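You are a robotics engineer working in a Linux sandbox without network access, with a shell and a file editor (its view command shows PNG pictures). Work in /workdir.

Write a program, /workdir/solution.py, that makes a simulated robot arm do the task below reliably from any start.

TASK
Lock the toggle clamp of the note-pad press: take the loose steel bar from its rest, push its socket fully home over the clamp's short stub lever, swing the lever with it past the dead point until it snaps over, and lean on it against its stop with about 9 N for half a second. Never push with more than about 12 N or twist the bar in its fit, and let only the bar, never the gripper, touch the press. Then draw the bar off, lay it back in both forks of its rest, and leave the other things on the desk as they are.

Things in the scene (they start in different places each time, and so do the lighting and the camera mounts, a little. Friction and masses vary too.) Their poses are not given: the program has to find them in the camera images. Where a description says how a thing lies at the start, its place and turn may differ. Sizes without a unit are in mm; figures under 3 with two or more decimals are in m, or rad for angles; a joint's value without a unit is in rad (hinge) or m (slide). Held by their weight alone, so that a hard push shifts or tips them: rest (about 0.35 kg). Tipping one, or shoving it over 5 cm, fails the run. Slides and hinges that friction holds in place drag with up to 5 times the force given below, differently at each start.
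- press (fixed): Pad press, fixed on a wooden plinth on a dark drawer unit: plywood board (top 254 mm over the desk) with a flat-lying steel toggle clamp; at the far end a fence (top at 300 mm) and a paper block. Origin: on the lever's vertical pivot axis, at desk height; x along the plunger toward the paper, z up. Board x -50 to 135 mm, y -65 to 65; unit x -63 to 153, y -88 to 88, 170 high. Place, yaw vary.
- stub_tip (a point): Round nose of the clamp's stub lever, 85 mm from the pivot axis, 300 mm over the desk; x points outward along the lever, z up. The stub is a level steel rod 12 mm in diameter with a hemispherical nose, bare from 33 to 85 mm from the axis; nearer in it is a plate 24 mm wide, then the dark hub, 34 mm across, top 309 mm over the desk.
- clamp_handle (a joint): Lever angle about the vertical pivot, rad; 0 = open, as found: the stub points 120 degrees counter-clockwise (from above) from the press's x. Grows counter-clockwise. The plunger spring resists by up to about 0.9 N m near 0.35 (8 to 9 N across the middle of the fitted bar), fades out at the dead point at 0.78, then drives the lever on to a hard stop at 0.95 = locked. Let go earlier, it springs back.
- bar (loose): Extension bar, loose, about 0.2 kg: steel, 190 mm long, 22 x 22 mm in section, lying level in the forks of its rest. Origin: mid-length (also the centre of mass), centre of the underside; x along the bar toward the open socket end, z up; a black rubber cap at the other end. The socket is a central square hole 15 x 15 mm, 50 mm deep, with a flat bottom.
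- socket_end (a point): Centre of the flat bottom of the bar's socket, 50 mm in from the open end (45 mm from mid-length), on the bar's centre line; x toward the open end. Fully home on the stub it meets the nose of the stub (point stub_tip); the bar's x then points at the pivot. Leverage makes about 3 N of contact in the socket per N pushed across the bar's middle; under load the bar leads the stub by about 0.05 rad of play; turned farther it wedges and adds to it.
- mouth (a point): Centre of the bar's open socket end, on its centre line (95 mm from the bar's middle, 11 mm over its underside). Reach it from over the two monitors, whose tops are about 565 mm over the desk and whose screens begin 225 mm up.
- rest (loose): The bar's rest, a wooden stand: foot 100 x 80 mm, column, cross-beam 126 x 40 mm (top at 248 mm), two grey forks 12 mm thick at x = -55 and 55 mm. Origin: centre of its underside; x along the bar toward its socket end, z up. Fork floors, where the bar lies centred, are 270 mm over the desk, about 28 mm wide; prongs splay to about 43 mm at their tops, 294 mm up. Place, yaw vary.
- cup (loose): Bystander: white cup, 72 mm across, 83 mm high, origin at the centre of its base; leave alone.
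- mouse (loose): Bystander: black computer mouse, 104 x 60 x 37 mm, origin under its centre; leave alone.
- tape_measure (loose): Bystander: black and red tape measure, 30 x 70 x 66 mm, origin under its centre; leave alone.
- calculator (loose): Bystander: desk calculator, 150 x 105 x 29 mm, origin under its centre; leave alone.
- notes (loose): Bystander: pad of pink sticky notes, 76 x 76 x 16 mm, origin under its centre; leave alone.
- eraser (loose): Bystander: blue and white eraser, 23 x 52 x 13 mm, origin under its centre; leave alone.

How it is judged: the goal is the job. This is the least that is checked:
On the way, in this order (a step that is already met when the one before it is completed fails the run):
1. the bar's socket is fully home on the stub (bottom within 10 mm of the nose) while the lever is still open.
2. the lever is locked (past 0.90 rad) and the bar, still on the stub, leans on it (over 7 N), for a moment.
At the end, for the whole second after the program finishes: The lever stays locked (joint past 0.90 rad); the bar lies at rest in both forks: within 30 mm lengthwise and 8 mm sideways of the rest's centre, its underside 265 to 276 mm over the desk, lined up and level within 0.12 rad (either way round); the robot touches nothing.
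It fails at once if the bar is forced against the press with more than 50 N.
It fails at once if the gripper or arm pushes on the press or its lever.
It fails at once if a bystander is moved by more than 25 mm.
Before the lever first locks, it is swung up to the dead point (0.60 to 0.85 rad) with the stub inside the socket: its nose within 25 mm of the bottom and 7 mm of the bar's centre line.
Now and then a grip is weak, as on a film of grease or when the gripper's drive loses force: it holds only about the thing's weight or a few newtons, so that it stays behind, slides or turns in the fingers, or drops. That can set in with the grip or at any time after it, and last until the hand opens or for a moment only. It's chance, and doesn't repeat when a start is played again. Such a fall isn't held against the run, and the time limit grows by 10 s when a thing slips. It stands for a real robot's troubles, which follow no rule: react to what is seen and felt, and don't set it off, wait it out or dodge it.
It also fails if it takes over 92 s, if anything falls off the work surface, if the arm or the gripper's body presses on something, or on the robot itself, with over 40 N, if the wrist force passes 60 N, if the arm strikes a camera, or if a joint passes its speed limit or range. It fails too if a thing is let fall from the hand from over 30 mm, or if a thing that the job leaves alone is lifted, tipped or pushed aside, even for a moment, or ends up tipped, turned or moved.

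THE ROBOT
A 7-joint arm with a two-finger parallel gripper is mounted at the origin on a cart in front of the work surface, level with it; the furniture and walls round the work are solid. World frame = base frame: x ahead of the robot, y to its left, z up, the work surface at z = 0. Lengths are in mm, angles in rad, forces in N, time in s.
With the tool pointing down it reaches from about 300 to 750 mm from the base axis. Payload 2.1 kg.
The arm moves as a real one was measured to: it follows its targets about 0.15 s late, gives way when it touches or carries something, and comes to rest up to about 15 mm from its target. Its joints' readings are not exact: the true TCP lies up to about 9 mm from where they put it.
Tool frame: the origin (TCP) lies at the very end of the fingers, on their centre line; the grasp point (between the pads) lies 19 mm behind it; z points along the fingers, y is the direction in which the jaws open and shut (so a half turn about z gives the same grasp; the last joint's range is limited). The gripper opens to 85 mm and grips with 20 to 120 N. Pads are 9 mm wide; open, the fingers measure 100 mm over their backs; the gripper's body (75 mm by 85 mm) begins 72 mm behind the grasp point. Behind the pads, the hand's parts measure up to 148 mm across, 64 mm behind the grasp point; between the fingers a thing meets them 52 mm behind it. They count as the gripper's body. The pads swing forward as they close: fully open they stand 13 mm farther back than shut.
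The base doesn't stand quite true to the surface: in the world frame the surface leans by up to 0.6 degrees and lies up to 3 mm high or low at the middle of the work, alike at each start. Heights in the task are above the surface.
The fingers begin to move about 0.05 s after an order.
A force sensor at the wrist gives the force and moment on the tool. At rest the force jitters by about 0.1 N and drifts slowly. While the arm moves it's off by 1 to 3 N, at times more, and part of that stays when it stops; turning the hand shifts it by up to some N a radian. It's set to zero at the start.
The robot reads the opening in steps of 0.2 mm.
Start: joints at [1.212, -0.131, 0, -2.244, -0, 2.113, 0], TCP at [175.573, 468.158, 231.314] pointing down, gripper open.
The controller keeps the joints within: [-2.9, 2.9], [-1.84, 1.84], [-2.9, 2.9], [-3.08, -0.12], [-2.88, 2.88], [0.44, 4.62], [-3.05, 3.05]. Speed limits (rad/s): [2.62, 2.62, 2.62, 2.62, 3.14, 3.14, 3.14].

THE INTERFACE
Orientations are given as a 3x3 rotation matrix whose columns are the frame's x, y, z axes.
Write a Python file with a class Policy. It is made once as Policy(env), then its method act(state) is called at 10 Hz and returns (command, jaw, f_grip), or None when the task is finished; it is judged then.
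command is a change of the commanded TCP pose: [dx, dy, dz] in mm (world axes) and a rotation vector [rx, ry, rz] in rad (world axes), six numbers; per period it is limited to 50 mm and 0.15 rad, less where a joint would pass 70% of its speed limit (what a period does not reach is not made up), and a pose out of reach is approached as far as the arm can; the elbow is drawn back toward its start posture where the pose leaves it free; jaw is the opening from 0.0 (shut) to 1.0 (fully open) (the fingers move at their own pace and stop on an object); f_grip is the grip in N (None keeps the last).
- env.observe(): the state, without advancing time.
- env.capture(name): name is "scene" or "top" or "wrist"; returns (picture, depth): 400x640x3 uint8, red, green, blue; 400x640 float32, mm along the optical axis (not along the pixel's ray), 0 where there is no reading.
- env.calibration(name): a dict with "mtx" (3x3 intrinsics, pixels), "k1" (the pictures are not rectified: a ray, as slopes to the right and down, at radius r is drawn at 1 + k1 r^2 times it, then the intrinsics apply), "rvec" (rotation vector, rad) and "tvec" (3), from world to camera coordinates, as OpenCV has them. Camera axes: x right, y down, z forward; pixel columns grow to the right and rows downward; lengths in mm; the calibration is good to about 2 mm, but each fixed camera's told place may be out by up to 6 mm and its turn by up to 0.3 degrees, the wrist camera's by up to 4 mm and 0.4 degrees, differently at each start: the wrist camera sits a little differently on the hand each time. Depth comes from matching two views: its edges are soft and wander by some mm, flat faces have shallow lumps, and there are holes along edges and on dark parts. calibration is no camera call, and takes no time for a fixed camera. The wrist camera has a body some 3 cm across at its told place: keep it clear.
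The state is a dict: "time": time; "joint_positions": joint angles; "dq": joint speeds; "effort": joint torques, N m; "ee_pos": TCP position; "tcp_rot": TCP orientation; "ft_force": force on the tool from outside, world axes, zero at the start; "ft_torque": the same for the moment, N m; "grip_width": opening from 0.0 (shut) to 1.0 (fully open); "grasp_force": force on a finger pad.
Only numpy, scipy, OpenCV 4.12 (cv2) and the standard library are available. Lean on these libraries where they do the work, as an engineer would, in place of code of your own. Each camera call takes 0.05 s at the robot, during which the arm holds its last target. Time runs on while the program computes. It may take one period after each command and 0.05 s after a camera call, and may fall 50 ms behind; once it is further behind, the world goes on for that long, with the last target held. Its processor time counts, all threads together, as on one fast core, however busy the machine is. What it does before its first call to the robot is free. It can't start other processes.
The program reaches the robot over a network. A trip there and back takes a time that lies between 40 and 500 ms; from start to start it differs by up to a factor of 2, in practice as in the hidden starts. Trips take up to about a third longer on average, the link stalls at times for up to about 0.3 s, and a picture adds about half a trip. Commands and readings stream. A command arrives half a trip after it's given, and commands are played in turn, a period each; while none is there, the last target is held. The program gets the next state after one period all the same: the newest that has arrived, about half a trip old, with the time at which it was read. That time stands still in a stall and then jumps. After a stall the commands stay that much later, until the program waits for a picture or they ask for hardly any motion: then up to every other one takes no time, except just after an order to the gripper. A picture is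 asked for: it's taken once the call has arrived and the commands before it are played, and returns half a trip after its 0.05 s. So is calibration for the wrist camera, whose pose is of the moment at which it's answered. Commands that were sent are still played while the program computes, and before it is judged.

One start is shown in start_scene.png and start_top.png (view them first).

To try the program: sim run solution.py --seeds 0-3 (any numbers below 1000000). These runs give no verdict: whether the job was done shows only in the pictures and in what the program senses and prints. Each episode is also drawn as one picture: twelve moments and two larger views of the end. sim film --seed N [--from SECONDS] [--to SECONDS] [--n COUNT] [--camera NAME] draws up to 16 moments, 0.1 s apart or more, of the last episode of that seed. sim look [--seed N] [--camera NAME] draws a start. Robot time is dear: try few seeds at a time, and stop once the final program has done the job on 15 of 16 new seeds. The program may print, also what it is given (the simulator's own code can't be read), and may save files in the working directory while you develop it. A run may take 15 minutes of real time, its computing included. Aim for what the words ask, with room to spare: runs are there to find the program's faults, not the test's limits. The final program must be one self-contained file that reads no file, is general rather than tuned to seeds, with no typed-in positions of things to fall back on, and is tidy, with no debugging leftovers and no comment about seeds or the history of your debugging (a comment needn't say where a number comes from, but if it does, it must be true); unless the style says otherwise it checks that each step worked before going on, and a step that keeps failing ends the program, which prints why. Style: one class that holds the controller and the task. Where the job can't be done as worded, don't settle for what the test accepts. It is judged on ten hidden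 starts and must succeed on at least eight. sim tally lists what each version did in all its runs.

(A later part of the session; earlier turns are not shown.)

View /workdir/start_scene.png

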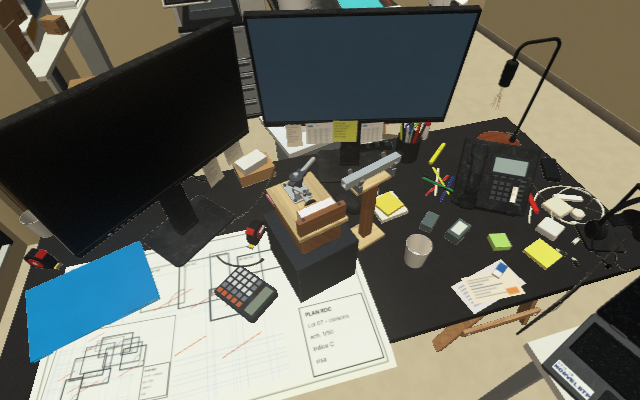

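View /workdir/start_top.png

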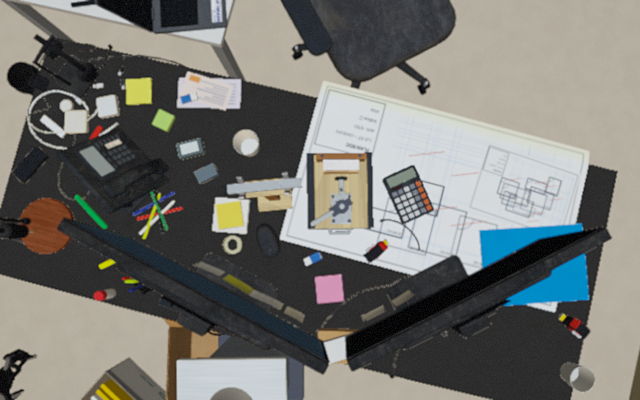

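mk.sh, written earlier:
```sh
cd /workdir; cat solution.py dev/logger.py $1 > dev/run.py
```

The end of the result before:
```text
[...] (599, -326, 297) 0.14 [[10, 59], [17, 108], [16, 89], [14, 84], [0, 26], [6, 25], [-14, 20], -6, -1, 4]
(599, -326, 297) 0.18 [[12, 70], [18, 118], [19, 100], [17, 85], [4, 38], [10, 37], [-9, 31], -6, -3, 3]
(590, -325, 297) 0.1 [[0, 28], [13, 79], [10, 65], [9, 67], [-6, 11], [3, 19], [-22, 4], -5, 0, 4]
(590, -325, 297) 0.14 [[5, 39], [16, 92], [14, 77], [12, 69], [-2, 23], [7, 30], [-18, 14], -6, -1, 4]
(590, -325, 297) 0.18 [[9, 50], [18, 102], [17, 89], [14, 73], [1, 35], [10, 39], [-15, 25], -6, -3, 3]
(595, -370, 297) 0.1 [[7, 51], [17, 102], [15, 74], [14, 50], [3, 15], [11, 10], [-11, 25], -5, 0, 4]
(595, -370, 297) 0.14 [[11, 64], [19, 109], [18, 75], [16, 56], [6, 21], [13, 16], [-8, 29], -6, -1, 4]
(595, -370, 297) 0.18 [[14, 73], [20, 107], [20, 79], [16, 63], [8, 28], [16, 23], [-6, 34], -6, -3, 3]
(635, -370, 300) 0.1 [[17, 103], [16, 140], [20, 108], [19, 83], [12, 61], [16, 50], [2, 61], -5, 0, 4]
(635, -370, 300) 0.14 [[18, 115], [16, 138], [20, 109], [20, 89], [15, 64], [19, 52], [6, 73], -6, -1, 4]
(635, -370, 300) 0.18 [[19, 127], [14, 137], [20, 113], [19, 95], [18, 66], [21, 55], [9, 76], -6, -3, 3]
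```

```bash
cd /workdir; PYTHONPATH=dev python3 - <<'E'
from ed import *
rep("HAND_TILT = 0.1  ","HAND_TILT = 0.13 ")
rep('''            self.check_grip()
            if not self.grip_usable():
                return False
            yield from self.settle(self.holding(line @ pose((-SOCKET_DEPTH - STAND_OFF, *aim))), 1.5)
''','')
rep('''        yield from self.move(self.carrying(ready))
        self.check_grip()
        if self.grip_usable():
            yield from self.move(self.holding(ready), speed=80)
''','''        yield from self.move(self.carrying(ready), self.holding(ready))
        yield from self.settle(self.holding(ready), 3)
        self.check_grip()
        if self.grip_usable():
''')
E
rm data/s*.pkl; sh dev/mk.sh; sim run dev/run.py --seeds 10-15 | grep -v drawn; python3 dev/sumr.py 6
```

```text
seed 10: ran (50.78 s)
  peaks (forces smoothed over 0.04 s; joint_speed as a share of its limit): {'wrist_N': 12.44, 'joint_speed': 0.33}
  printed:
    log 276753
    Clamp locked and bar laid back at 49.5 s
seed 11: ran (51.07 s, 0.12 s of it while the program computed)
  peaks (forces smoothed over 0.04 s; joint_speed as a share of its limit): {'wrist_N': 9.48, 'joint_speed': 0.33}
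  printed:
    log 275543
    Clamp locked and bar laid back at 49.6 s
seed 12: ran (55.03 s, 0.09 s of it while the program computed)
  peaks (forces smoothed over 0.04 s; joint_speed as a share of its limit): {'wrist_N': 10.81, 'joint_speed': 0.31}
  printed:
    log 291833
    16.9 SLIP take_and_fit/take/wait d [0.6 8.1] -0.008 w 21.6 gap 87.9
    Clamp locked and bar laid back at 53.6 s
seed 13: stopped at 0.67 s: the program stopped with an error, or used up its computing time (0.67 s)
  peaks (forces smoothed over 0.04 s; joint_speed as a share of its limit): {'wrist_N': 0.03, 'joint_speed': 0.0}
  printed:
    Traceback (most recent call last):
      File "/workdir/dev/run.py", line 722, in act
        s.log.append(dict(st=st,ph=ph,u=None if r is None else r[0],jaw=s.jaw,F=s.force,M=s.moment_on_bar if h else np.zeros(3),lr=(s.angle,s.gap) if h else None,bar=s.bar if h else None,lever=s.lever))
                                                                                                                                                                                                 ^^^^^^^
    AttributeError: 'Policy' object has no attribute 'lever'
    Stopped at 0.6 s: the top camera does not show both the press and the bar
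seed 14: ran (9.08 s)
  peaks (forces smoothed over 0.04 s; joint_speed as a share of its limit): {'wrist_N': 1.03, 'joint_speed': 0.26}
  printed:
    log 252347
    Stopped at 7.8 s: the wrist camera does not find the edges of the press's board
seed 15: ran (59.58 s, 0.08 s of it while the program computed)
  peaks (forces smoothed over 0.04 s; joint_speed as a share of its limit): {'wrist_N': 10.45, 'joint_speed': 0.39}
  printed:
    log 259049
    16.8 SLIP take_and_fit/take/wait d [0.4 3.4] -0.002 w 16.7 gap 64.0
    Clamp locked and bar laid back at 58.2 s
6 run
259450 T46 piv [ 599. -326.] 1.88 rest [ 643. -161.  281.] -1.49 clr [-21.   1.   9.]
252347 T8 piv [ 636. -341.] 2.09 rest [ 605. -150.  281.] -1.26 clr [ 34. 142. 143.]
275543 T50 piv [ 624. -376.] 2.12 rest [ 632. -196.  284.] -1.48 clr [ 5. 30. 44.] | on: side 0.8 gap -1.4 | sw 8.0s pk 8.7 lean 8.6 |F| 9.2 ang 0.99 gap 0.0 Mz 0.35/-0.22 | off 1.6
276753 T49 piv [ 645. -367.] 1.91 rest [ 672. -138.  284.] -1.23 clr [-2. 61. 91.] | on: side 0.8 gap -2.1 | sw 9.8s pk 9.0 lean 9.7 |F| 12.6 ang 1.02 gap 1.7 Mz 0.51/0.17 | off 1.7
291833 T54 piv [ 628. -284.] 1.91 rest [691. -77. 287.] -1.52 clr [-3. 23. 38.] | on: side 0.7 gap 0.7 | sw 8.5s pk 9.2 lean 8.7 |F| 10.3 ang 1.02 gap 2.8 Mz 0.47/-0.13 | off 2.2
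259049 T58 piv [ 642. -315.] 1.87 rest [ 686. -128.  288.] -1.42 clr [-4. 47. 62.] | on: side 1.0 gap -0.2 | sw 8.5s pk 8.5 lean 9.1 |F| 10.7 ang 1.02 gap 1.3 Mz 0.53/0.12 | off 1.9
```

```bash
cd /workdir; sim look --seed 13 --camera top; python3 dev/show.py 276753 28 40 | grep -E "swing|ease|halt" | tail -75 | cut -c1-160; cat > dev/sv.py <<'E'
import sys,pickle,glob;sys.path.insert(0,'/workdir')
from solution import *
from u import hmap
name=sys.argv[1];S=pickle.load(open(f'/workdir/data/s{name}.pkl','rb'))
print([(i,s[0],round(s[1]['time'],1),s[4][-25:]) for i,s in enumerate(S)])
rows=[]
for i in map(int,sys.argv[2:]):
    n,st,im,d,ph=S[i];h=hmap(d,120,320) if n=='wrist' else hmap(-d,-1300,-1150);h[d==0]=0;rows.append(np.hstack([im[...,::-1],h]))
cv2.imwrite('/workdir/pics/a.png',np.vstack(rows))
E
cd dev; python3 sv.py 252347 2 -1
```

View /workdir/pics/a.png

```text
picture: /workdir/pics/look_1.png
 29.3 swing      a 0.473 g  -3.2 m [98.17  3.74 -1.16] r [ 0.33 -0.23  3.93] F [-2.01  8.29 -0.02] M [ 0.08 -0.04 -0.05] u [ 0.02 -2.17  0.00] w 17.6 gf 102
 29.4 swing      a 0.490 g  -3.3 m [98.20  3.68 -1.15] r [ 0.31 -0.25  3.88] F [-1.81  8.68  0.74] M [-0.05  0.04 -0.00] u [ 0.03 -1.86  0.06] w 17.6 gf 102
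 29.5 swing      a 0.507 g  -3.3 m [98.22  3.56 -1.16] r [ 0.29 -0.25  3.74] F [-1.66  8.95  0.45] M [-0.12  0.02  0.02] u [ 0.04 -1.64  0.00] w 17.6 gf 102
 29.6 swing      a 0.525 g  -3.3 m [98.20  3.50 -1.20] r [ 0.26 -0.24  3.68] F [-1.43  8.30  0.27] M [0.04 0.06 0.04] u [ 0.16 -2.16  0.00] w 17.6 gf 102
 29.7 swing      a 0.541 g  -3.3 m [98.24  3.43 -1.17] r [ 0.21 -0.26  3.61] F [-1.49  7.75  0.02] M [0.17 0.04 0.04] u [ 0.14 -2.20  0.00] w 17.6 gf 102
 29.8 swing      a 0.556 g  -3.3 m [98.25  3.41 -1.20] r [ 0.15 -0.26  3.59] F [-1.77  8.12  0.66] M [ 0.03 -0.06  0.06] u [ 0.06 -2.20  0.04] w 17.6 gf 102
 29.9 swing      a 0.574 g  -3.3 m [98.25  3.30 -1.23] r [ 0.09 -0.26  3.48] F [-1.96  7.88  0.24] M [ 0.08 -0.13  0.08] u [ 0.01 -2.20  0.00] w 17.6 gf 102
 30.0 swing      a 0.593 g  -3.3 m [98.24  3.21 -1.22] r [ 0.08 -0.25  3.38] F [-1.62  7.61  1.05] M [ 0.13 -0.08  0.11] u [ 0.10 -2.20  0.14] w 17.6 gf 102
 30.1 swing      a 0.612 g  -3.3 m [98.25  3.12 -1.31] r [ 0.10 -0.23  3.29] F [-1.11  7.83  0.54] M [0.03 0.00 0.14] u [ 0.23 -2.20  0.01] w 17.6 gf 102
 30.2 swing      a 0.632 g  -3.3 m [98.29  3.05 -1.25] r [ 0.10 -0.24  3.21] F [-0.56  7.64 -0.07] M [0.03 0.12 0.17] u [ 0.35 -2.20  0.00] w 17.6 gf 102
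 30.3 swing      a 0.653 g  -3.3 m [98.29  2.97 -1.27] r [ 0.07 -0.22  3.13] F [-0.78  7.62  0.43] M [-0.04 -0.03  0.19] u [ 0.30 -2.20  0.00] w 17.6 gf 102
 30.4 swing      a 0.675 g  -3.3 m [98.31  2.88 -1.29] r [ 0.03 -0.21  3.03] F [-1.50  6.98 -0.13] M [ 0.07 -0.20  0.18] u [ 0.11 -2.20  0.00] w 17.6 gf 102
 30.5 swing      a 0.697 g  -3.4 m [98.32  2.76 -1.34] r [-0.03 -0.19  2.90] F [-0.83  6.85  0.47] M [ 0.02 -0.04  0.23] u [ 0.28 -2.20  0.00] w 17.6 gf 102
 30.6 swing      a 0.720 g  -3.4 m [98.32  2.69 -1.35] r [-0.06 -0.17  2.83] F [-0.76  6.71 -0.25] M [-0.03 -0.08  0.24] u [ 0.30 -2.20  0.00] w 17.6 gf 102
 30.7 swing      a 0.743 g  -3.3 m [98.30  2.54 -1.39] r [-0.10 -0.15  2.68] F [-0.24  6.01  0.41] M [ 0.07 -0.18  0.27] u [ 0.44 -2.20  0.00] w 17.6 gf 102
 30.8 swing      a 0.767 g  -3.2 m [98.17  2.45 -1.45] r [-0.13 -0.10  2.58] F [1.09 5.60 0.47] M [ 0.04 -0.05  0.28] u [ 0.81 -2.20  0.00] w 17.6 gf 102
 30.9 swing      a 0.791 g  -3.0 m [98.00  2.34 -1.38] r [-0.17 -0.07  2.46] F [ 0.52  5.19 -0.16] M [ 0.02 -0.18  0.28] u [ 0.72 -2.20  0.00] w 17.6 gf 102
 31.0 swing      a 0.817 g  -2.7 m [97.66  2.05 -1.47] r [-0.24 -0.00  2.16] F [0.91 3.88 0.33] M [ 0.16 -0.00  0.24] u [ 0.82 -2.20  0.00] w 17.6 gf 102
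 31.1 swing      a 0.849 g  -2.1 m [97.13  1.06 -1.48] r [-0.45  0.09  1.12] F [ 0.32  3.49 -0.03] M [-0.13 -0.11  0.20] u [ 0.67 -2.20  0.00] w 17.6 gf 102
 31.2 swing      a 0.889 g  -1.2 m [96.25 -0.74 -1.59] r [-0.81  0.25 -0.78] F [ 0.31  1.11 -0.32] M [ 0.02 -0.03  0.09] u [ 0.60 -1.50  0.00] w 17.6 gf 102
 31.3 swing      a 0.930 g  -0.0 m [94.99 -2.77 -1.68] r [-1.09  0.43 -2.92] F [0.10 0.78 0.03] M [ 0.19 -0.11  0.17] u [ 0.55 -1.50  0.00] w 17.6 gf 102
 31.4 swing      a 0.945 g   0.5 m [94.51 -2.15 -1.69] r [-0.76  0.45 -2.26] F [0.33 0.51 0.01] M [ 0.16 -0.05  0.10] u [ 0.61 -1.50  0.00] w 17.6 gf 102
 31.5 swing      a 0.955 g   0.8 m [94.14 -1.64 -1.70] r [-0.54  0.46 -1.72] F [-0.29  0.02 -0.17] M [ 0.35 -0.22  0.08] u [ 0.45 -1.50  0.00] w 17.6 gf 102
 31.6 swing      a 0.966 g   1.3 m [93.74 -1.12 -1.72] r [-0.30  0.47 -1.18] F [0.14 1.51 0.27] M [ 0.16 -0.16  0.13] u [ 0.56 -1.50  0.00] w 17.6 gf 102
 31.7 swing      a 0.972 g   1.5 m [93.49 -0.33 -1.71] r [-0.08  0.47 -0.35] F [ 0.08  1.70 -0.06] M [ 0.06 -0.15  0.13] u [ 0.55 -1.50  0.00] w 17.6 gf 102
 31.8 swing      a 0.979 g   1.7 m [93.35  0.41 -1.64] r [0.11 0.43 0.43] F [0.58 1.61 0.08] M [ 0.20 -0.02  0.15] u [ 0.67 -1.50  0.00] w 17.6 gf 102
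 31.9 swing      a 0.985 g   1.6 m [93.43  1.20 -1.46] r [0.29 0.31 1.26] F [ 0.48  2.01 -0.30] M [ 0.16 -0.00  0.17] u [ 0.64 -1.50  0.00] w 17.6 gf 102
 32.0 swing      a 0.991 g   1.5 m [93.51  2.00 -1.30] r [0.46 0.20 2.10] F [ 0.50  2.27 -0.84] M [0.15 0.07 0.19] u [ 0.65 -1.50 -0.08] w 17.6 gf 102
 32.1 swing      a 0.998 g   1.3 m [93.66  2.82 -1.10] r [0.62 0.07 2.96] F [-0.36  2.52 -0.59] M [ 0.09 -0.16  0.19] u [ 0.44 -1.50 -0.02] w 17.6 gf 102
 32.2 swing      a 1.003 g   1.2 m [93.72  3.55 -0.92] r [ 0.76 -0.04  3.74] F [ 0.13  2.48 -1.13] M [0.25 0.03 0.04] u [ 0.56 -1.50 -0.16] w 17.6 gf 102
 32.3 swing      a 1.007 g   1.2 m [93.70  4.24 -0.83] r [ 0.89 -0.09  4.46] F [-0.16  2.71 -0.76] M [ 0.19 -0.01 -0.12] u [ 0.48 -1.50 -0.07] w 17.6 gf 102
 32.4 swing      a 1.010 g   1.2 m [93.68  4.75 -0.73] r [ 0.99 -0.14  5.00] F [-0.63  3.26 -0.91] M [ 0.15 -0.10 -0.27] u [ 0.37 -1.50 -0.10] w 17.6 gf 102
 32.5 swing      a 1.012 g   1.2 m [93.66  5.16 -0.78] r [ 1.07 -0.16  5.44] F [-0.77  3.53 -0.49] M [ 0.21 -0.10 -0.39] u [ 0.33 -1.50  0.00] w 17.6 gf 102
 32.6 swing      a 1.014 g   1.2 m [93.64  5.38 -0.82] r [ 1.10 -0.17  5.67] F [-1.31  4.10 -0.19] M [ 0.20 -0.24 -0.48] u [ 0.20 -1.50  0.00] w 17.6 gf 102
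 32.7 swing      a 1.015 g   1.2 m [93.64  5.53 -0.90] r [ 1.09 -0.16  5.83] F [-1.16  4.71  0.23] M [ 0.15 -0.18 -0.49] u [ 0.21 -1.26  0.00] w 17.6 gf 102
 32.8 swing      a 1.017 g   1.2 m [93.62  5.57 -0.89] r [ 1.03 -0.14  5.87] F [-1.14  5.61  0.31] M [ 0.15 -0.18 -0.50] u [ 0.18 -0.86  0.00] w 17.6 gf 102
 32.9 swing      a 1.017 g   1.2 m [93.61  5.56 -0.94] r [ 1.02 -0.14  5.86] F [-1.20  5.86  0.73] M [ 0.12 -0.22 -0.51] u [ 0.18 -1.05  0.06] w 17.6 gf 102
 33.0 swing      a 1.018 g   1.2 m [93.59  5.57 -0.97] r [ 1.00 -0.12  5.86] F [-1.16  6.46  0.59] M [ 0.12 -0.21 -0.46] u [ 0.16 -0.73  0.02] w 17.6 gf 102
 33.1 swing      a 1.019 g   1.3 m [93.58  5.48 -1.06] r [ 0.97 -0.11  5.77] F [-1.21  6.79  0.99] M [ 0.17 -0.23 -0.45] u [ 0.14 -0.67  0.12] w 17.6 gf 102
 33.2 swing      a 1.019 g   1.3 m [93.60  5.45 -1.09] r [ 0.95 -0.10  5.74] F [-1.26  7.30  1.01] M [ 0.17 -0.25 -0.44] u [ 0.11 -0.44  0.13] w 17.6 gf 102
 33.3 swing      a 1.020 g   1.2 m [93.61  5.41 -1.09] r [ 0.93 -0.10  5.69] F [-1.53  7.81  1.21] M [ 0.14 -0.29 -0.42] u [ 0.02 -0.24  0.18] w 17.6 gf 102
 33.4 swing      a 1.020 g   1.2 m [93.61  5.34 -1.12] r [ 0.90 -0.08  5.63] F [-1.90  8.20  1.28] M [ 0.17 -0.32 -0.41] u [-0.08 -0.21  0.19] w 17.6 gf 102
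 33.5 swing      a 1.021 g   1.2 m [93.64  5.32 -1.08] r [ 0.88 -0.09  5.61] F [-2.09  8.63  1.37] M [ 0.16 -0.32 -0.38] u [-0.15  0.07  0.22] w 17.6 gf 102
 33.6 swing      a 1.021 g   1.2 m [93.63  5.27 -1.08] r [ 0.86 -0.08  5.55] F [-2.02  8.83  1.33] M [ 0.16 -0.26 -0.39] u [-0.12 -0.08  0.21] w 17.6 gf 102
 33.7 swing      a 1.021 g   1.2 m [93.65  5.17 -1.08] r [ 0.84 -0.08  5.45] F [-2.10  9.08  1.09] M [ 0.17 -0.26 -0.35] u [-0.17  0.18  0.15] w 17.6 gf 102
 33.8 swing      a 1.021 g   1.2 m [93.68  4.85 -1.11] r [ 0.68 -0.03  5.11] F [-2.73  9.11  1.32] M [ 0.21 -0.22 -0.25] u [-0.30 -0.02  0.21] w 17.6 gf 102
 33.9 swing      a 1.020 g   1.1 m [93.77  4.53 -1.18] r [0.40 0.05 4.77] F [-3.52  9.45  1.97] M [ 0.23 -0.16 -0.13] u [-0.55  0.42  0.37] w 17.6 gf 102
 34.0 swing      a 1.020 g   1.1 m [93.84  4.14 -1.21] r [0.12 0.12 4.36] F [-4.53  9.88  2.31] M [ 0.22 -0.18 -0.02] u [-0.81  0.49  0.45] w 17.6 gf 102
 34.1 swing      a 1.019 g   1.1 m [93.85  3.86 -1.26] r [-0.12  0.21  4.06] F [-5.32 10.31  2.90] M [ 0.18 -0.23  0.07] u [-1.01  0.58  0.60] w 17.6 gf 102
 34.2 swing      a 1.019 g   1.0 m [93.93  3.61 -1.23] r [-0.27  0.23  3.80] F [-6.11 10.43  2.93] M [ 0.21 -0.29  0.15] u [-1.20  0.51  0.61] w 17.6 gf 102
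 34.3 swing      a 1.018 g   1.0 m [93.95  3.44 -1.24] r [-0.32  0.24  3.62] F [-6.31 10.53  2.92] M [ 0.23 -0.26  0.20] u [-1.26  0.59  0.60] w 17.6 gf 102
 34.4 swing      a 1.018 g   1.0 m [93.92  3.32 -1.34] r [-0.35  0.27  3.49] F [-6.01 10.60  2.73] M [ 0.23 -0.21  0.24] u [-1.19  0.61  0.56] w 17.6 gf 102
 34.5 swing      a 1.018 g   1.1 m [93.88  3.21 -1.25] r [-0.38  0.27  3.38] F [-5.65 10.43  2.05] M [ 0.28 -0.21  0.25] u [-1.08  0.41  0.39] w 17.6 gf 102
 34.6 swing      a 1.018 g   1.0 m [93.91  3.22 -1.08] r [-0.39  0.24  3.39] F [-5.17 10.50  1.14] M [ 0.22 -0.15  0.26] u [-0.98  0.62  0.16] w 17.6 gf 102
 34.7 swing      a 1.018 g   1.1 m [93.88  3.20 -0.96] r [-0.39  0.23  3.37] F [-4.81 10.34  0.23] M [ 0.23 -0.12  0.23] u [-0.87  0.41  0.00] w 17.6 gf 102
 34.8 swing      a 1.018 g   1.1 m [93.90  3.25 -0.83] r [-0.39  0.22  3.42] F [-4.32 10.20 -0.50] M [ 0.25 -0.05  0.24] u [-0.74  0.37 -0.00] w 17.6 gf 102
 34.9 swing      a 1.018 g   1.2 m [93.79  3.23 -0.80] r [-0.39  0.22  3.40] F [-3.11 10.07 -0.93] M [ 0.17 -0.08  0.22] u [-0.44  0.38 -0.11] w 17.6 gf 102
 35.0 swing      a 1.017 g   1.2 m [93.74  3.27 -0.74] r [-0.40  0.22  3.44] F [-1.73  9.71 -1.31] M [ 0.17 -0.02  0.21] u [-0.06  0.04 -0.20] w 17.6 gf 101
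 35.1 swing      a 1.017 g   1.3 m [93.66  3.28 -0.72] r [-0.40  0.22  3.45] F [-0.72  9.37 -1.70] M [ 0.17 -0.03  0.20] u [ 0.19  0.04 -0.30] w 17.6 gf 101
 35.2 swing      a 1.017 g   1.3 m [93.63  3.27 -0.68] r [-0.40  0.22  3.45] F [ 0.03  9.19 -1.83] M [ 0.17 -0.03  0.19] u [ 0.37  0.08 -0.33] w 17.6 gf 101
 35.3 swing      a 1.017 g   1.3 m [93.62  3.31 -0.69] r [-0.39  0.22  3.49] F [ 0.32  9.01 -1.85] M [ 0.20 -0.03  0.17] u [ 0.47 -0.12 -0.34] w 17.6 gf 101
 35.4 ease_to    a 1.017 g   1.4 m [93.58  3.29 -0.72] r [-0.40  0.23  3.47] F [ 0.47  9.07 -1.73] M [ 0.17 -0.03  0.18] u [ 0.13  2.50 -0.66] w 17.6 gf 101
 35.5 ease_to    a 1.017 g   1.4 m [93.58  3.30 -0.71] r [-0.40  0.23  3.48] F [ 0.63  8.99 -1.64] M [ 0.18 -0.02  0.18] u [ 0.17  2.49 -0.43] w 17.6 gf 101
 35.6 ease_to    a 1.017 g   1.4 m [93.57  3.27 -0.70] r [-0.40  0.23  3.44] F [ 0.74  8.92 -1.56] M [ 0.20 -0.02  0.18] u [ 0.20  2.49 -0.42] w 17.6 gf 101
 35.7 ease_to    a 1.016 g   1.4 m [93.58  3.46 -0.84] r [-0.38  0.25  3.64] F [ 0.47  7.91 -1.00] M [ 0.18 -0.06  0.14] u [ 0.15  2.50 -0.27] w 17.6 gf 102
 35.8 ease_to    a 1.014 g   1.4 m [93.57  3.63 -0.90] r [-0.38  0.26  3.82] F [ 0.61  6.76 -0.66] M [ 0.22 -0.02  0.09] u [ 0.20  2.49 -0.37] w 17.6 gf 102
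 35.9 ease_to    a 1.011 g   1.4 m [93.58  3.58 -0.90] r [-0.44  0.27  3.77] F [ 0.41  5.32 -0.65] M [ 0.23 -0.03  0.13] u [ 0.17  2.49 -0.37] w 17.6 gf 102
 36.0 ease_to    a 1.007 g   1.4 m [93.51  3.18 -0.96] r [-0.55  0.29  3.35] F [ 0.26  4.12 -0.62] M [ 0.21 -0.06  0.19] u [ 0.15  2.50 -0.31] w 17.6 gf 102
 36.1 ease_to    a 1.002 g   1.5 m [93.49  2.80 -0.92] r [-0.69  0.27  2.95] F [ 0.22  3.10 -0.16] M [ 0.20 -0.01  0.23] u [ 0.14  2.41 -0.36] w 17.6 gf 102
 36.2 ease_to    a 0.996 g   1.6 m [93.42  2.31 -0.96] r [-0.86  0.24  2.44] F [-0.22  2.43 -0.06] M [ 0.14 -0.12  0.19] u [ 0.00  1.91 -0.31] w 17.6 gf 102
 36.3 halt       a 0.989 g   1.7 m [93.31  1.73 -0.98] r [-1.06  0.21  1.82] F [-0.35  1.33  0.40] M [ 0.22 -0.13  0.13] u [0.00 0.00 0.00] w 17.6 gf 102
 36.4 halt       a 0.982 g   1.6 m [93.36  1.15 -0.90] r [-1.28  0.13  1.21] F [0.17 0.53 0.12] M [0.29 0.01 0.10] u [0.00 0.00 0.00] w 17.6 gf 102
 36.5 halt       a 0.977 g   1.5 m [93.48  0.46 -0.74] r [-1.49  0.03  0.49] F [-0.36  0.35  0.18] M [ 0.24 -0.19  0.07] u [0.00 0.00 0.00] w 17.6 gf 102
 36.6 halt       a 0.973 g   1.5 m [93.49  0.04 -0.72] r [-1.62 -0.02  0.04] F [-0.20  0.55  0.29] M [ 0.21 -0.14  0.08] u [0.00 0.00 0.00] w 17.6 gf 102
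 36.7 halt       a 0.972 g   1.5 m [93.47 -0.11 -0.65] r [-1.66 -0.05 -0.12] F [-0.21  0.43  0.25] M [ 0.31 -0.17  0.08] u [0.00 0.00 0.00] w 17.6 gf 102
[(0, 'wrist', 0.1, ''), (1, 'wrist', 0.3, ''), (2, 'top', 0.4, ''), (3, 'wrist', 7.6, ''), (4, 'wrist', 7.8, '')]
```

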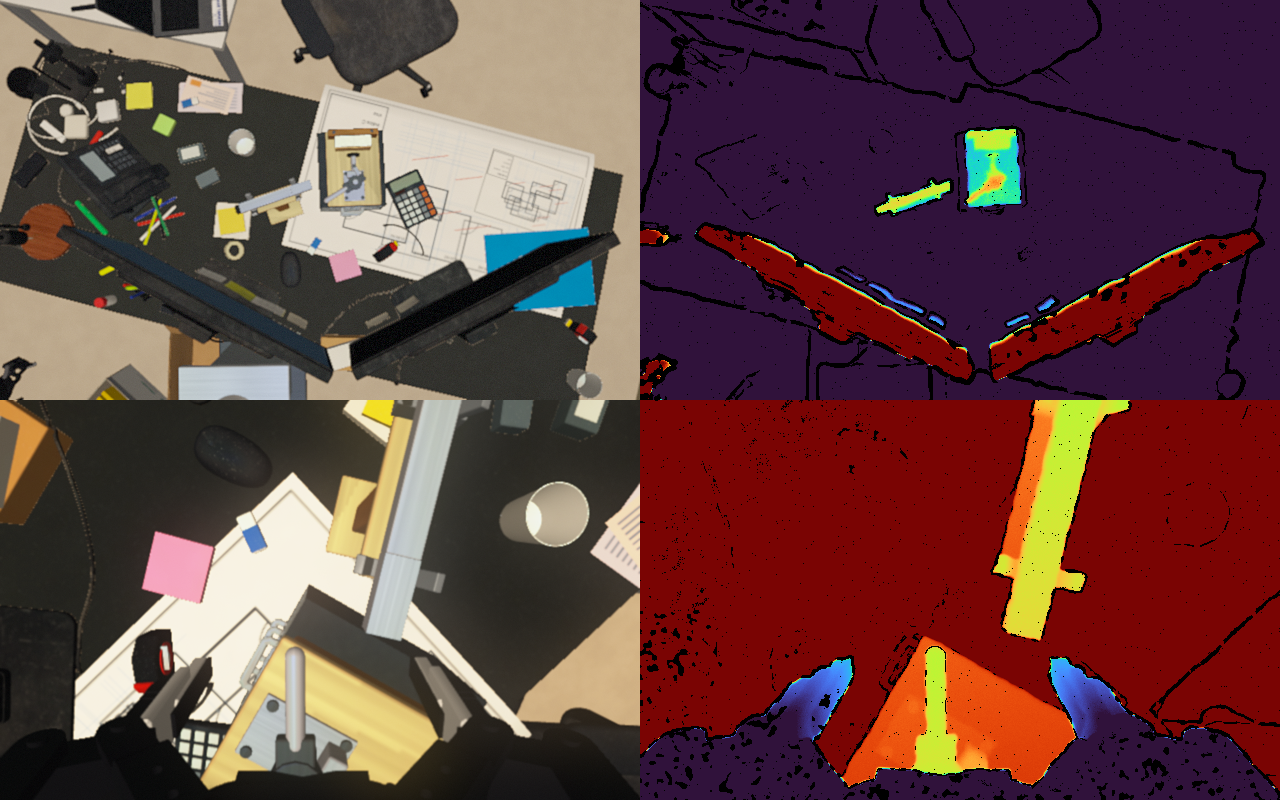

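View /workdir/pics/look_1.png

```bash
cd /workdir; cat > dev/grab.py <<'E'
import numpy as np, pickle
class Policy:
    def __init__(s, env):
        d={'top':env.capture('top')+(env.calibration('top'),),'state':env.observe()}
        k='%d'%abs(d['top'][2]['tvec'][0]*1000);print(k)
        pickle.dump(d,open('/workdir/data/t%s.pkl'%k,'wb'))
    def act(s,st):
        return None
E
sim run dev/grab.py --seeds 13; for i in 16 17 18 19 20 21 22 23 24 25 26 27 28 29 30 31; do sim look --seed $i --camera top; done
```

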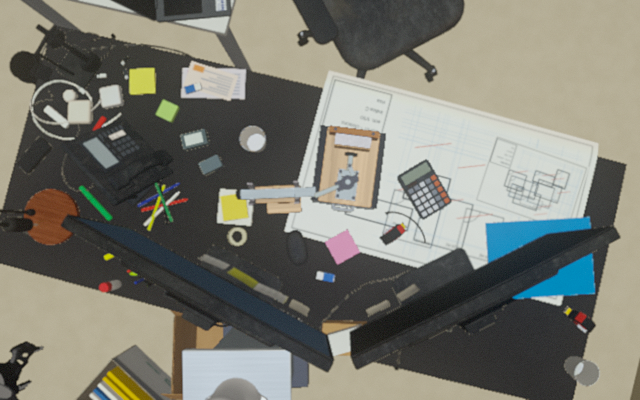

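```text
seed 13: ran (1.42 s)
  peaks (forces smoothed over 0.04 s; joint_speed as a share of its limit): {'wrist_N': 0.03, 'joint_speed': 0.0}
  printed:
    249718
1 run
picture: /workdir/pics/look_2.png
picture: /workdir/pics/look_3.png
picture: /workdir/pics/look_4.png
picture: /workdir/pics/look_5.png
picture: /workdir/pics/look_6.png
picture: /workdir/pics/look_7.png
picture: /workdir/pics/look_8.png
picture: /workdir/pics/look_9.png
picture: /workdir/pics/look_10.png
picture: /workdir/pics/look_11.png
picture: /workdir/pics/look_12.png
picture: /workdir/pics/look_13.png
picture: /workdir/pics/look_14.png
picture: /workdir/pics/look_15.png
picture: /workdir/pics/look_16.png
picture: /workdir/pics/look_17.png
```

```bash
cd /workdir/dev; python3 - <<'E'
import cv2,numpy as np,pickle,glob
from u import *
ims=[]
for i in range(2,18):
    a=cv2.resize(cv2.imread(f'../pics/look_{i}.png')[120:260,200:400],None,fx=2,fy=2,interpolation=cv2.INTER_CUBIC);cv2.putText(a,str(i+14),(5,25),0,.8,(0,0,255),2);ims.append(a)
cv2.imwrite('../pics/a.png',np.vstack([np.hstack(ims[i:i+4]) for i in range(0,16,4)]))
im,dep,cal=pickle.load(open('../data/t249718.pkl','rb'))['top'];P=cloud(dep,cal);h=hmap(P[...,2],200,330);h[dep==0]=0
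cv2.imwrite('../pics/b.png',np.hstack([cv2.resize(a[120:240,220:400],None,fx=4,fy=4,interpolation=cv2.INTER_CUBIC if i==0 else 0) for i,a in enumerate((im[...,::-1],h))]))
E
```

View /workdir/pics/a.png

View /workdir/pics/b.png

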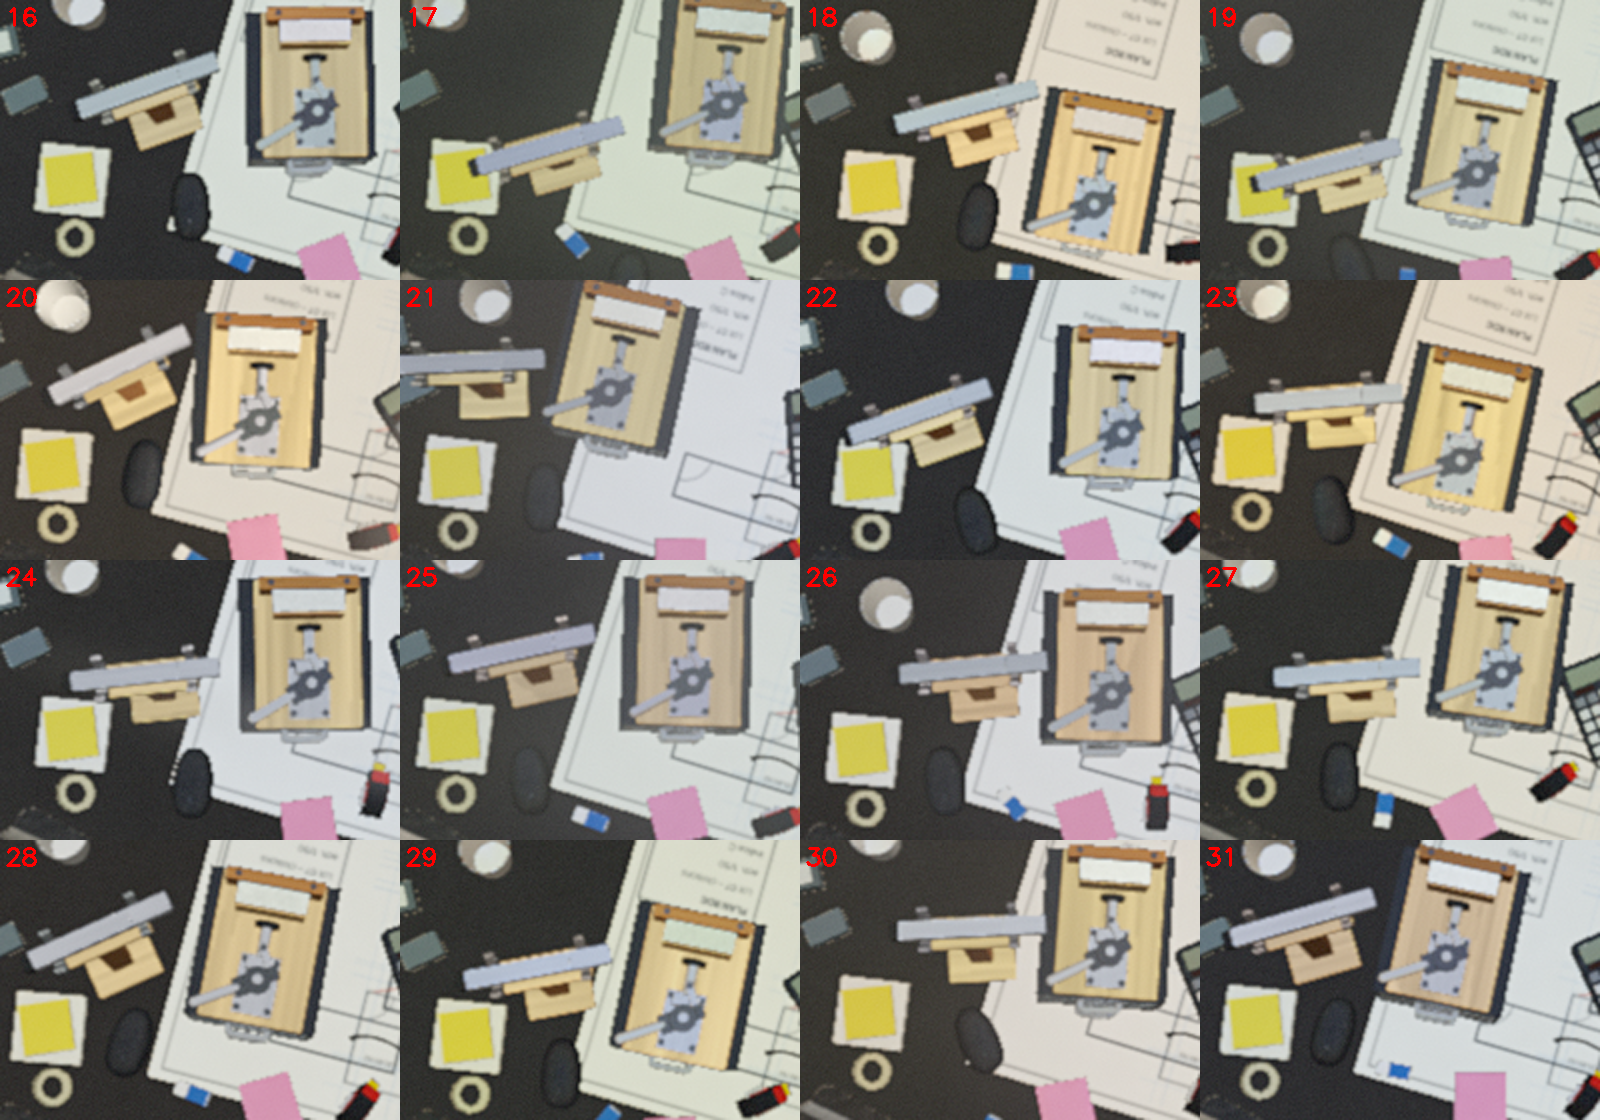

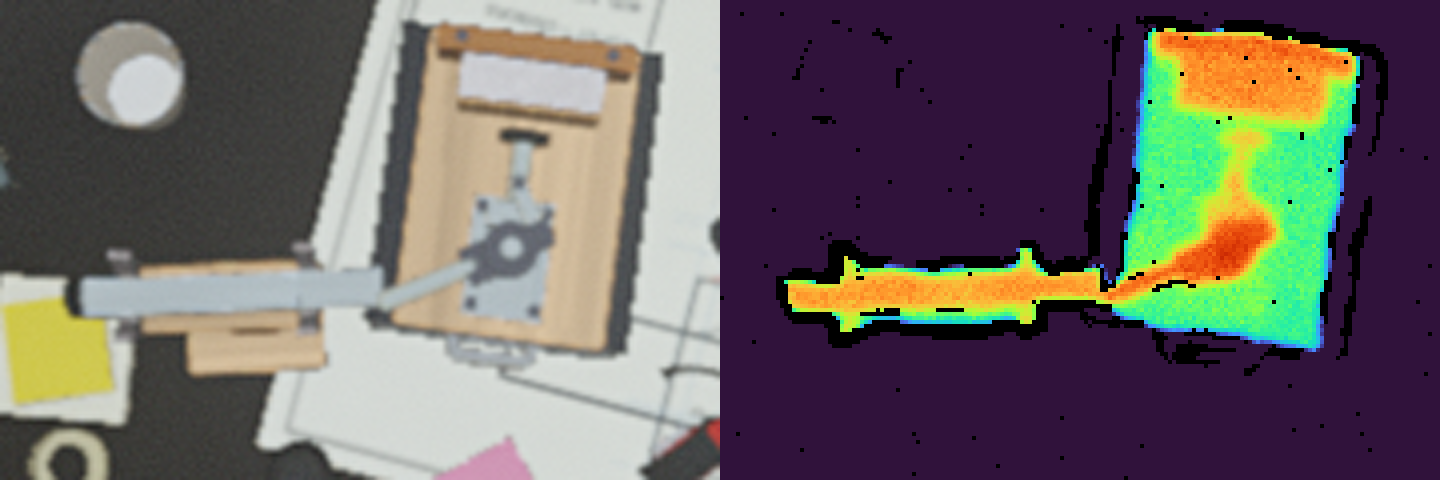

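```bash
cd /workdir; PYTHONPATH=dev python3 - <<'E'
from ed import *
rep("BAR_REST_HEIGHT = 281.0\n","SOCKET_PLAY = 3.0\nBAR_REST_HEIGHT = 281.0\nPRONGS = np.array([(x, y, 0.0) for x in (-55, 55) for y in (-25, 25)])    # in the resting bar's frame\nPRONG_OVERLAP = 5.0           # the prongs' tops stand this much higher than the fitted bar's underside\n")
rep("85.0, 55.0, 100.0","85.0, 42.0, 100.0")
rep("GRIP_DEPTH = 11.0             # finger tips below the bar's centre line","GRIP_DEPTH, SHALLOW_GRIP = 11.0, 7.0    # finger tips below the bar's centre line")
between("HAND_ON_BAR = pose(","class Policy",'''def hand_on_bar(depth):
    return pose((0, 0, -depth), pitch=HAND_TILT, roll=np.pi)


''')
rep("        self.held = self.gripped = BAR_IN_HAND\n","        self.hand = hand_on_bar(GRIP_DEPTH)                  # the tool in the bar's frame, as intended\n        self.held = self.gripped = np.linalg.inv(self.hand)  # the bar in the tool's frame: now, and as gripped\n        self.slant = self.slant_until = 0.0\n        self.locked = False\n")
import ed
ed.s=ed.s.replace("HAND_ON_BAR","self.hand").replace("BAR_IN_HAND","np.linalg.inv(self.hand)")
rep("        yield from self.find_bar()\n","        yield from self.find_bar()\n        self.plan_round_prongs()\n")
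between("    def find_bar","    def take_and_fit",'''    def find_bar(self):
        """Look at the bar from above, its black cap on the camera's side. It has to go back to this place."""
        for _ in range(TRIES):
            view = self.rest @ pose((0, 0, 55)) @ self.hand
            yield from self.move(view)
            yield from self.settle(view, 4)
            points, shades = self.wrist_cloud()
            bar = self.fit_bar(points, np.linalg.inv(self.tool) @ self.rest, side=25, height=12)
            if bar is None:
                continue
            x, y, z = within(bar, points).T
            top = (abs(y) < 7) & (abs(z - BAR_HALF_WIDTH) < 4)
            end, middle = (np.median(shades[top & (abs(x - place) < 5)]) for place in (-88, -50))
            capped = end < 0.6 * middle
            bar = self.tool @ bar
            self.rest = pose(bar[:3, 3], heading(bar) + (0 if capped else np.pi))
            if capped:
                return
        raise RuntimeError("the wrist camera does not find the bar and its cap")

    def plan_round_prongs(self):
        """The rest may stand so close that a prong is under the bar or the fingers as the bar goes on.
        Then the bar is gripped higher up and slanted, cap end up, as far as the socket's play allows."""
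        x, y, _ = within(self.lever, within(np.linalg.inv(self.rest), PRONGS)).T
        in_way = (y > -32) & (np.hypot(x, y) < 310)
        if in_way.any():
            lever_arm = max(np.hypot(x, y)[in_way].min() - STUB_LENGTH + STUB_RADIUS, 1)
            self.slant = min((PRONG_OVERLAP + 3) / lever_arm, 0.2)
            self.slant_until = np.arctan2(y + 40, x)[in_way].max()
            self.hand = hand_on_bar(SHALLOW_GRIP)

''')
rep('''        for rise in (12, CARRY_RISE):
            yield from self.move(self.holding(pose(rise * UP) @ self.rest), speed=70)
''','''        berth = self.berth()
        if np.linalg.norm(berth[:3, 3] - self.bar[:3, 3]) > 5:
            yield from self.move(self.carrying(berth, rise=4), speed=20)
        for rise in (12, CARRY_RISE):
            yield from self.move(self.carrying(berth, rise), speed=70)
''')
rep('''            if home and not self.slipped:
                return True
''','''            if home and not self.slipped:
                self.lever = pose(-self.gap * self.on_stub(angle)[:3, 0]) @ self.lever
                return True
''')
rep("        angle = LOCKED_ANGLE if self.angle > OVER_ANGLE else 0\n","        self.locked = self.angle > OVER_ANGLE\n        angle = LOCKED_ANGLE if self.locked else 0\n")
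rep("return abs(x) < 15 and","return abs(x) < 20 and")
rep('''    def return_to_rest(self):
        yield from self.move(self.carrying(self.bar), self.carrying(self.rest))''','''    def berth(self):
        """Where the bar rises from and sinks into the forks: its place there, drawn back if the
        open lever's stub would be in the way."""
        stub = within(self.rest, self.lever[:3, 3] + np.outer(np.arange(30, 81, 5), self.lever[:3, 0]))
        in_way = stub[abs(stub[:, 1]) < BAR_HALF_WIDTH + STUB_RADIUS + 5, 0]
        overlap = BAR_HALF_LENGTH + STUB_RADIUS + 6 - in_way.min(initial=np.inf)
        return self.rest @ pose((0 if self.locked else -np.clip(overlap, 0, 25), 0, 0))

    def return_to_rest(self):
        yield from self.move(self.carrying(self.bar), self.carrying(self.berth()))''')
rep("goal = self.carrying(self.rest, rise=6)","goal = self.carrying(self.berth(), rise=6)")
rep("self.servo(self.holding(self.rest))","self.servo(goal)")
rep('''        return self.lever @ pose(yaw=angle) @ pose((HOME_RADIUS + gap, 0, 0), np.pi)
''','''        span = max(SOCKET_DEPTH - STUB_RADIUS - max(gap, 0), 1)
        slant = min(self.slant, 0.9 * SOCKET_PLAY / span) if angle < self.slant_until else 0.0
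        ball = pose((STUB_LENGTH - STUB_RADIUS, 0, min(slant * span / 2, 1.3)), np.pi, slant)
        return self.lever @ pose(yaw=angle) @ ball @ pose((STUB_LENGTH - STUB_RADIUS - HOME_RADIUS - gap, 0, 0))
''')
rep('''between nose and socket bottom."""
        span''','''between nose and socket bottom.
        Any slant is about the ball of the nose."""
        span''')
between("    def slide(self","    def push_across",'''    def slide(self, angle, aim, advance):
        """One period along the stub. A socket wall that is felt moves the aim away from it."""
        line = self.on_stub(angle, self.gap)
        side_force = dead_zone((self.force @ line[:3, :3])[1:], 1.0)
        offset = within(line, self.mouth)[1:]
        felt = side_force != 0
        aim[felt] = np.clip(offset + np.sign(side_force), -6, 6)[felt]
        ahead = self.on_stub(angle, self.gap - self.under_way()[:3] @ line[:3, 0] - advance)
        command = self.servo(self.holding(ahead @ pose((0, *aim))))
        give = 0.25 * side_force * (offset * np.sign(side_force) < 6)
        across = np.clip(command[:3] @ line[:3, 1:3] + give, -2.5, 2.5)
        command[:3] = line[:3, :3] @ np.r_[advance, across]
        return self.send(command)

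    def push_along(self):
        return -self.force @ self.bar[:3, 0]

    def push_on(self, angle, aim=(0, 0)):
        """Slide the socket over the stub until it bears; True if that is at the bottom."""
        aim = np.array(aim, float) * (self.gap > SOCKET_DEPTH)
        if self.gap > SOCKET_DEPTH:
            ready = self.on_stub(angle, SOCKET_DEPTH + STAND_OFF) @ pose((0, *aim))
            yield from self.settle(self.holding(ready), 1.5)
            self.tare()
        bearing = 0
        for _ in range(120):
            push = self.push_along()
            bearing = bearing + 1 if push > SEAT_FORCE - 1 else 0
            if bearing >= (2 if self.gap < 4 else 12) or self.gap < -6:
                break
            pace = 2.2 if 6 < self.gap < SOCKET_DEPTH - 4 and not self.slant else 1.2
            yield self.slide(angle, aim, np.clip(0.6 * (SEAT_FORCE + 1 - push), -1, pace))
        return abs(self.gap) < 5 and bearing > 0

    def slide_off(self, angle, gap=SOCKET_DEPTH + STAND_OFF):
        """Draw the bar back along the stub until there is the given gap."""
        aim = np.zeros(2)
        for _ in range(100):
            left = gap - self.gap + self.under_way()[:3] @ self.bar[:3, 0]
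            if left < 1 and self.gap > gap - 4:
                return
            pace = np.clip(0.6 * left, 0.3, 2.5)
            yield self.slide(angle, aim, -np.clip(0.5 * (8 + self.push_along()), -1, pace))
        raise RuntimeError("the bar is stuck on the stub")

    def turn(self, advance, keep=KEEP_FORCE, lead=1.0):
        """One period round the pivot. The bar is kept lightly pressed home; in yaw and, a little,
        in height it gives way, so that it is not twisted in its fit."""
        line = self.on_stub(self.angle)
        inward, _, upward = self.force @ line[:3, :3]
        height = within(line, self.bar[:3, 3])[2]
        press = 0.1 * advance + 0.2 * (inward + keep) + 0.3 * np.clip(dead_zone(self.gap, 3.0), -5, 2)
        lift = 0.2 * dead_zone(upward, 0.7) - 0.3 * np.clip(dead_zone(height, 0.0 if self.slant else 1.5), -4, 4)
        command = self.servo(self.holding(line))
        command[:3] = line[:3, :3] @ [press, -advance, lift]
        command[5] = np.clip(dead_zone(wrap(heading(line) - heading(self.bar)), 0.08), -0.02, 0.02)
        command[5] += lead * advance / HOME_RADIUS + 0.02 * dead_zone(self.moment_on_bar[2], 0.03)
        return self.send(command)

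''')
between("            if self.angle < OVER_ANGLE:","    # ------------------------------------------------------------------ seeing",'''            spare = 0.8 * (MAX_FORCE - np.linalg.norm(self.force))
            if self.angle < OVER_ANGLE:
                yield self.turn(np.clip(spare, -1, 2.0))
                continue
            # Near the stop the arm yields more than it moves, so the hand is turned less.
            lack = LEAN_FORCE - coming
            yield self.turn(np.clip(min(0.6 * lack + 0.3 * np.tanh(2 * lack), spare), -1, 1.2), keep=0.5, lead=0.65)
            leaning = leaning + self.fresh if -0.8 < self.push_across()[0] - LEAN_FORCE < 1.2 else 0
            if leaning > 6:
                return self.angle > LOCKED_ANGLE
        return False

    def ease_to(self, angle):
        """Go with the lever to where it rests by itself, and centre the bar in its play."""
        for _ in range(80):
            if self.angle < angle + 0.15:
                break
            yield self.turn(-np.clip(0.8 * (MAX_FORCE + self.push_across()[0]), 0, 3))
        aim = np.zeros(2)
        for _ in range(30):
            if abs(self.push_across()[0]) < 1.5 and abs(self.angle - angle) < 0.04:
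                break
            yield self.slide(angle, aim, -0.25 * self.push_along())
        yield from self.halt()

''')
rep("for _ in range(160):\n            push, coming = self.push_across()","for _ in range(180):\n            coming = self.push_across()[1]")
between("    def survey","    def stub_view",'''    def survey(self):
        """Find the press and the bar roughly, by their outlines at working height."""
        camera = self.camera("top", np.eye(4))
        for _ in range(TRIES):
            points, valid, _ = self.cloud("top", camera)
            self.tall = points[valid & (points[..., 2] > 450)]
            raised = cv2.morphologyEx(np.uint8(valid & (abs(points[..., 2] - 280) < 45)), cv2.MORPH_CLOSE, np.ones((3, 3)))
            broad = cv2.morphologyEx(raised, cv2.MORPH_OPEN, cv2.getStructuringElement(cv2.MORPH_ELLIPSE, (27, 27)))
            press, board = self.outline(points, valid, broad, widths=(110, 150))
            if press is None:
                continue
            x, _, z = within(press, board).T
            press = press @ pose(yaw=0 if z[x > 60].mean() > z[x < -60].mean() else np.pi)
            self.lever = press @ pose((-PIVOT_OFFSET, 0, STUB_HEIGHT), STUB_BEARING)
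            off_press = (abs(within(press, points)[..., :2]) > [100, 80]).any(axis=-1)
            top = off_press & (abs(points[..., 2] - np.percentile(z, 20) - 36) < 14)
            bar, _ = self.outline(points, valid, raised * top, widths=(10, 75))
            if bar is not None:
                self.rest = bar @ pose(BAR_REST_HEIGHT * UP, np.pi * (bar[:3, 0] @ self.lever[:3, 0] > 0))
                return
        raise RuntimeError("the top camera does not show both the press and the bar")

    def outline(self, points, valid, mask, widths):
        """The frame and points of the free-standing blob that is as long as press and bar are
        and has the given width; x lies along it."""
        labels = cv2.connectedComponents(mask)[1] * valid
        for label in np.flatnonzero(np.bincount(labels.ravel())[1:] > 200) + 1:
            blob = points[labels == label]
            centre, size, angle = cv2.minAreaRect(blob[:, :2].copy())
            free = np.linalg.norm(self.tall[:, :2] - centre, axis=1).min() > 60
            if free and 140 < max(size) < 220 and widths[0] < min(size) < widths[1]:
                axis = np.radians(angle + 90 * (size[0] < size[1]))
                if min(size) < max(size) / 2:
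                    dx, dy, *centre = cv2.fitLine(blob[:, :2].copy(), cv2.DIST_L2, 0, 0.01, 0.01).ravel()
                    axis = np.arctan2(dy, dx)
                return pose((*centre, 0), axis), blob
        return None, None

''')
rep('''        lever = self.lever
        for side, height in ((35, 16), (10, 6), (10, 6)):
''','''        x, y, z = within(self.lever, points).T
        board = z[(np.hypot(x, y) < 75) & (abs(z + STUB_HEIGHT - BOARD_HEIGHT) < 20)]
        if len(board) < 200:
            raise RuntimeError("the wrist camera does not find the press")
        lever = self.lever @ pose((0, 0, np.percentile(board, 35) + STUB_HEIGHT - BOARD_HEIGHT))
        for side in (35, 10, 10):
''')
rep("(abs(z - STUB_RADIUS + 1) < height)","(abs(z - STUB_RADIUS) < 6.5)")
E
sed -i 's/h=s.gripped is not BAR_IN_HAND/h=hasattr(s,"rest")/; s/lever=s.lever))/lever=getattr(s,"lever",None)))/; s/lever=s.lever,rest=s.rest)/lever=getattr(s,"lever",None),rest=getattr(s,"rest",None),slant=s.slant)/' dev/logger.py
cat >> dev/logger.py <<'E'
    def plan_round_prongs(s):
        _Base.plan_round_prongs(s)
        print('prongs',within(s.lever,within(np.linalg.inv(s.rest),PRONGS))[[0,1,2,3],:2].round().tolist(),'slant %.2f'%s.slant,'back %.1f'%np.linalg.norm(twist(s.berth(),s.rest)))
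    def see_bar(s,e):
        b=_Base.see_bar(s,e)
        if s.locked: print('%.1f bar seen, off by'%s.time,twist(np.linalg.inv(e)@b,np.eye(4)).round(3))
        return b
E
cd dev; cat > off3.py <<'E'
import sys; sys.path.insert(0,'..')
from solution import *
import pickle,time,glob,os
np.set_printoptions(precision=2,suppress=True,linewidth=170)
class Env:
    def observe(s): return s.st
    def capture(s,n): return s.top[:2]
    def calibration(s,n): return s.top[2]
e=Env();sets=[]
for f in glob.glob('../data/[gt]*.pkl'):
    d=pickle.load(open(f,'rb'));sets.append((f,d['top'],d['state'],None))
for f in glob.glob('../data/s*.pkl'):
    if not os.path.exists(f.replace('/s','/r')):continue
    S=pickle.load(open(f,'rb'));r=pickle.load(open(f.replace('/s','/r'),'rb'));t=[s for s in S if s[0]=='top'][0];sets.append((f,(t[2],t[3],r['cals']['top']),t[1],r))
for f,e.top,e.st,r in sets:
    p=Policy(e);t=time.time();p.survey();print(f,p.lever[:2,3],round(heading(p.lever),2),p.rest[:2,3],round(heading(p.rest),2),round(time.time()-t,2),end=' ')
    if r: print(twist(r['lever'],p.lever)[[0,1,2,5]],twist(r['rest'],p.rest)[[0,1,2,5]],end='')
    print()
E
python3 off3.py
```

```text
../data/g3.pkl [ 624.17 -357.61] 1.9 [ 663.31 -129.35] -1.26 0.07 
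../data/t249718.pkl [ 620.53 -323.48] 1.94 [ 598.17 -149.41] -1.55 0.06 
../data/g1.pkl [ 599.83 -365.5 ] 2.07 [683.63 -71.03] -1.51 0.06 
../data/g2.pkl [ 617.66 -362.  ] 2.07 [ 646.42 -121.58] -1.36 0.05 
../data/g0.pkl [ 613.88 -353.17] 1.9 [ 661.73 -166.58] -1.52 0.05 
../data/s276753.pkl [ 640.89 -358.1 ] 1.92 [ 663.12 -131.38] -1.2 0.05 [ 4.23 -9.21  1.7  -0.01] [ 8.51 -6.41  3.47 -0.03]
../data/s259049.pkl [ 640.84 -308.4 ] 1.91 [ 679.66 -123.83] -1.39 0.05 [ 1.   -6.98  5.36 -0.03] [ 6.84 -4.25  6.54 -0.03]
../data/s275543.pkl [ 612.28 -370.42] 2.12 [ 616.66 -182.54] -1.49 0.05 [11.35 -5.72  0.91 -0.  ] [ 15.29 -12.97   2.52   0.02]
../data/s252347.pkl [ 635.55 -344.56] 2.13 [ 604.55 -151.34] -1.26 0.05 [ 0.77  3.25  0.   -0.04] [-0.02  0.85  0.    0.  ]
../data/s291833.pkl [ 627.63 -274.95] 1.93 [682.91 -70.38] -1.54 0.06 [ 0.7  -8.75  4.71 -0.02] [ 8.52 -6.61  6.3   0.02]
```

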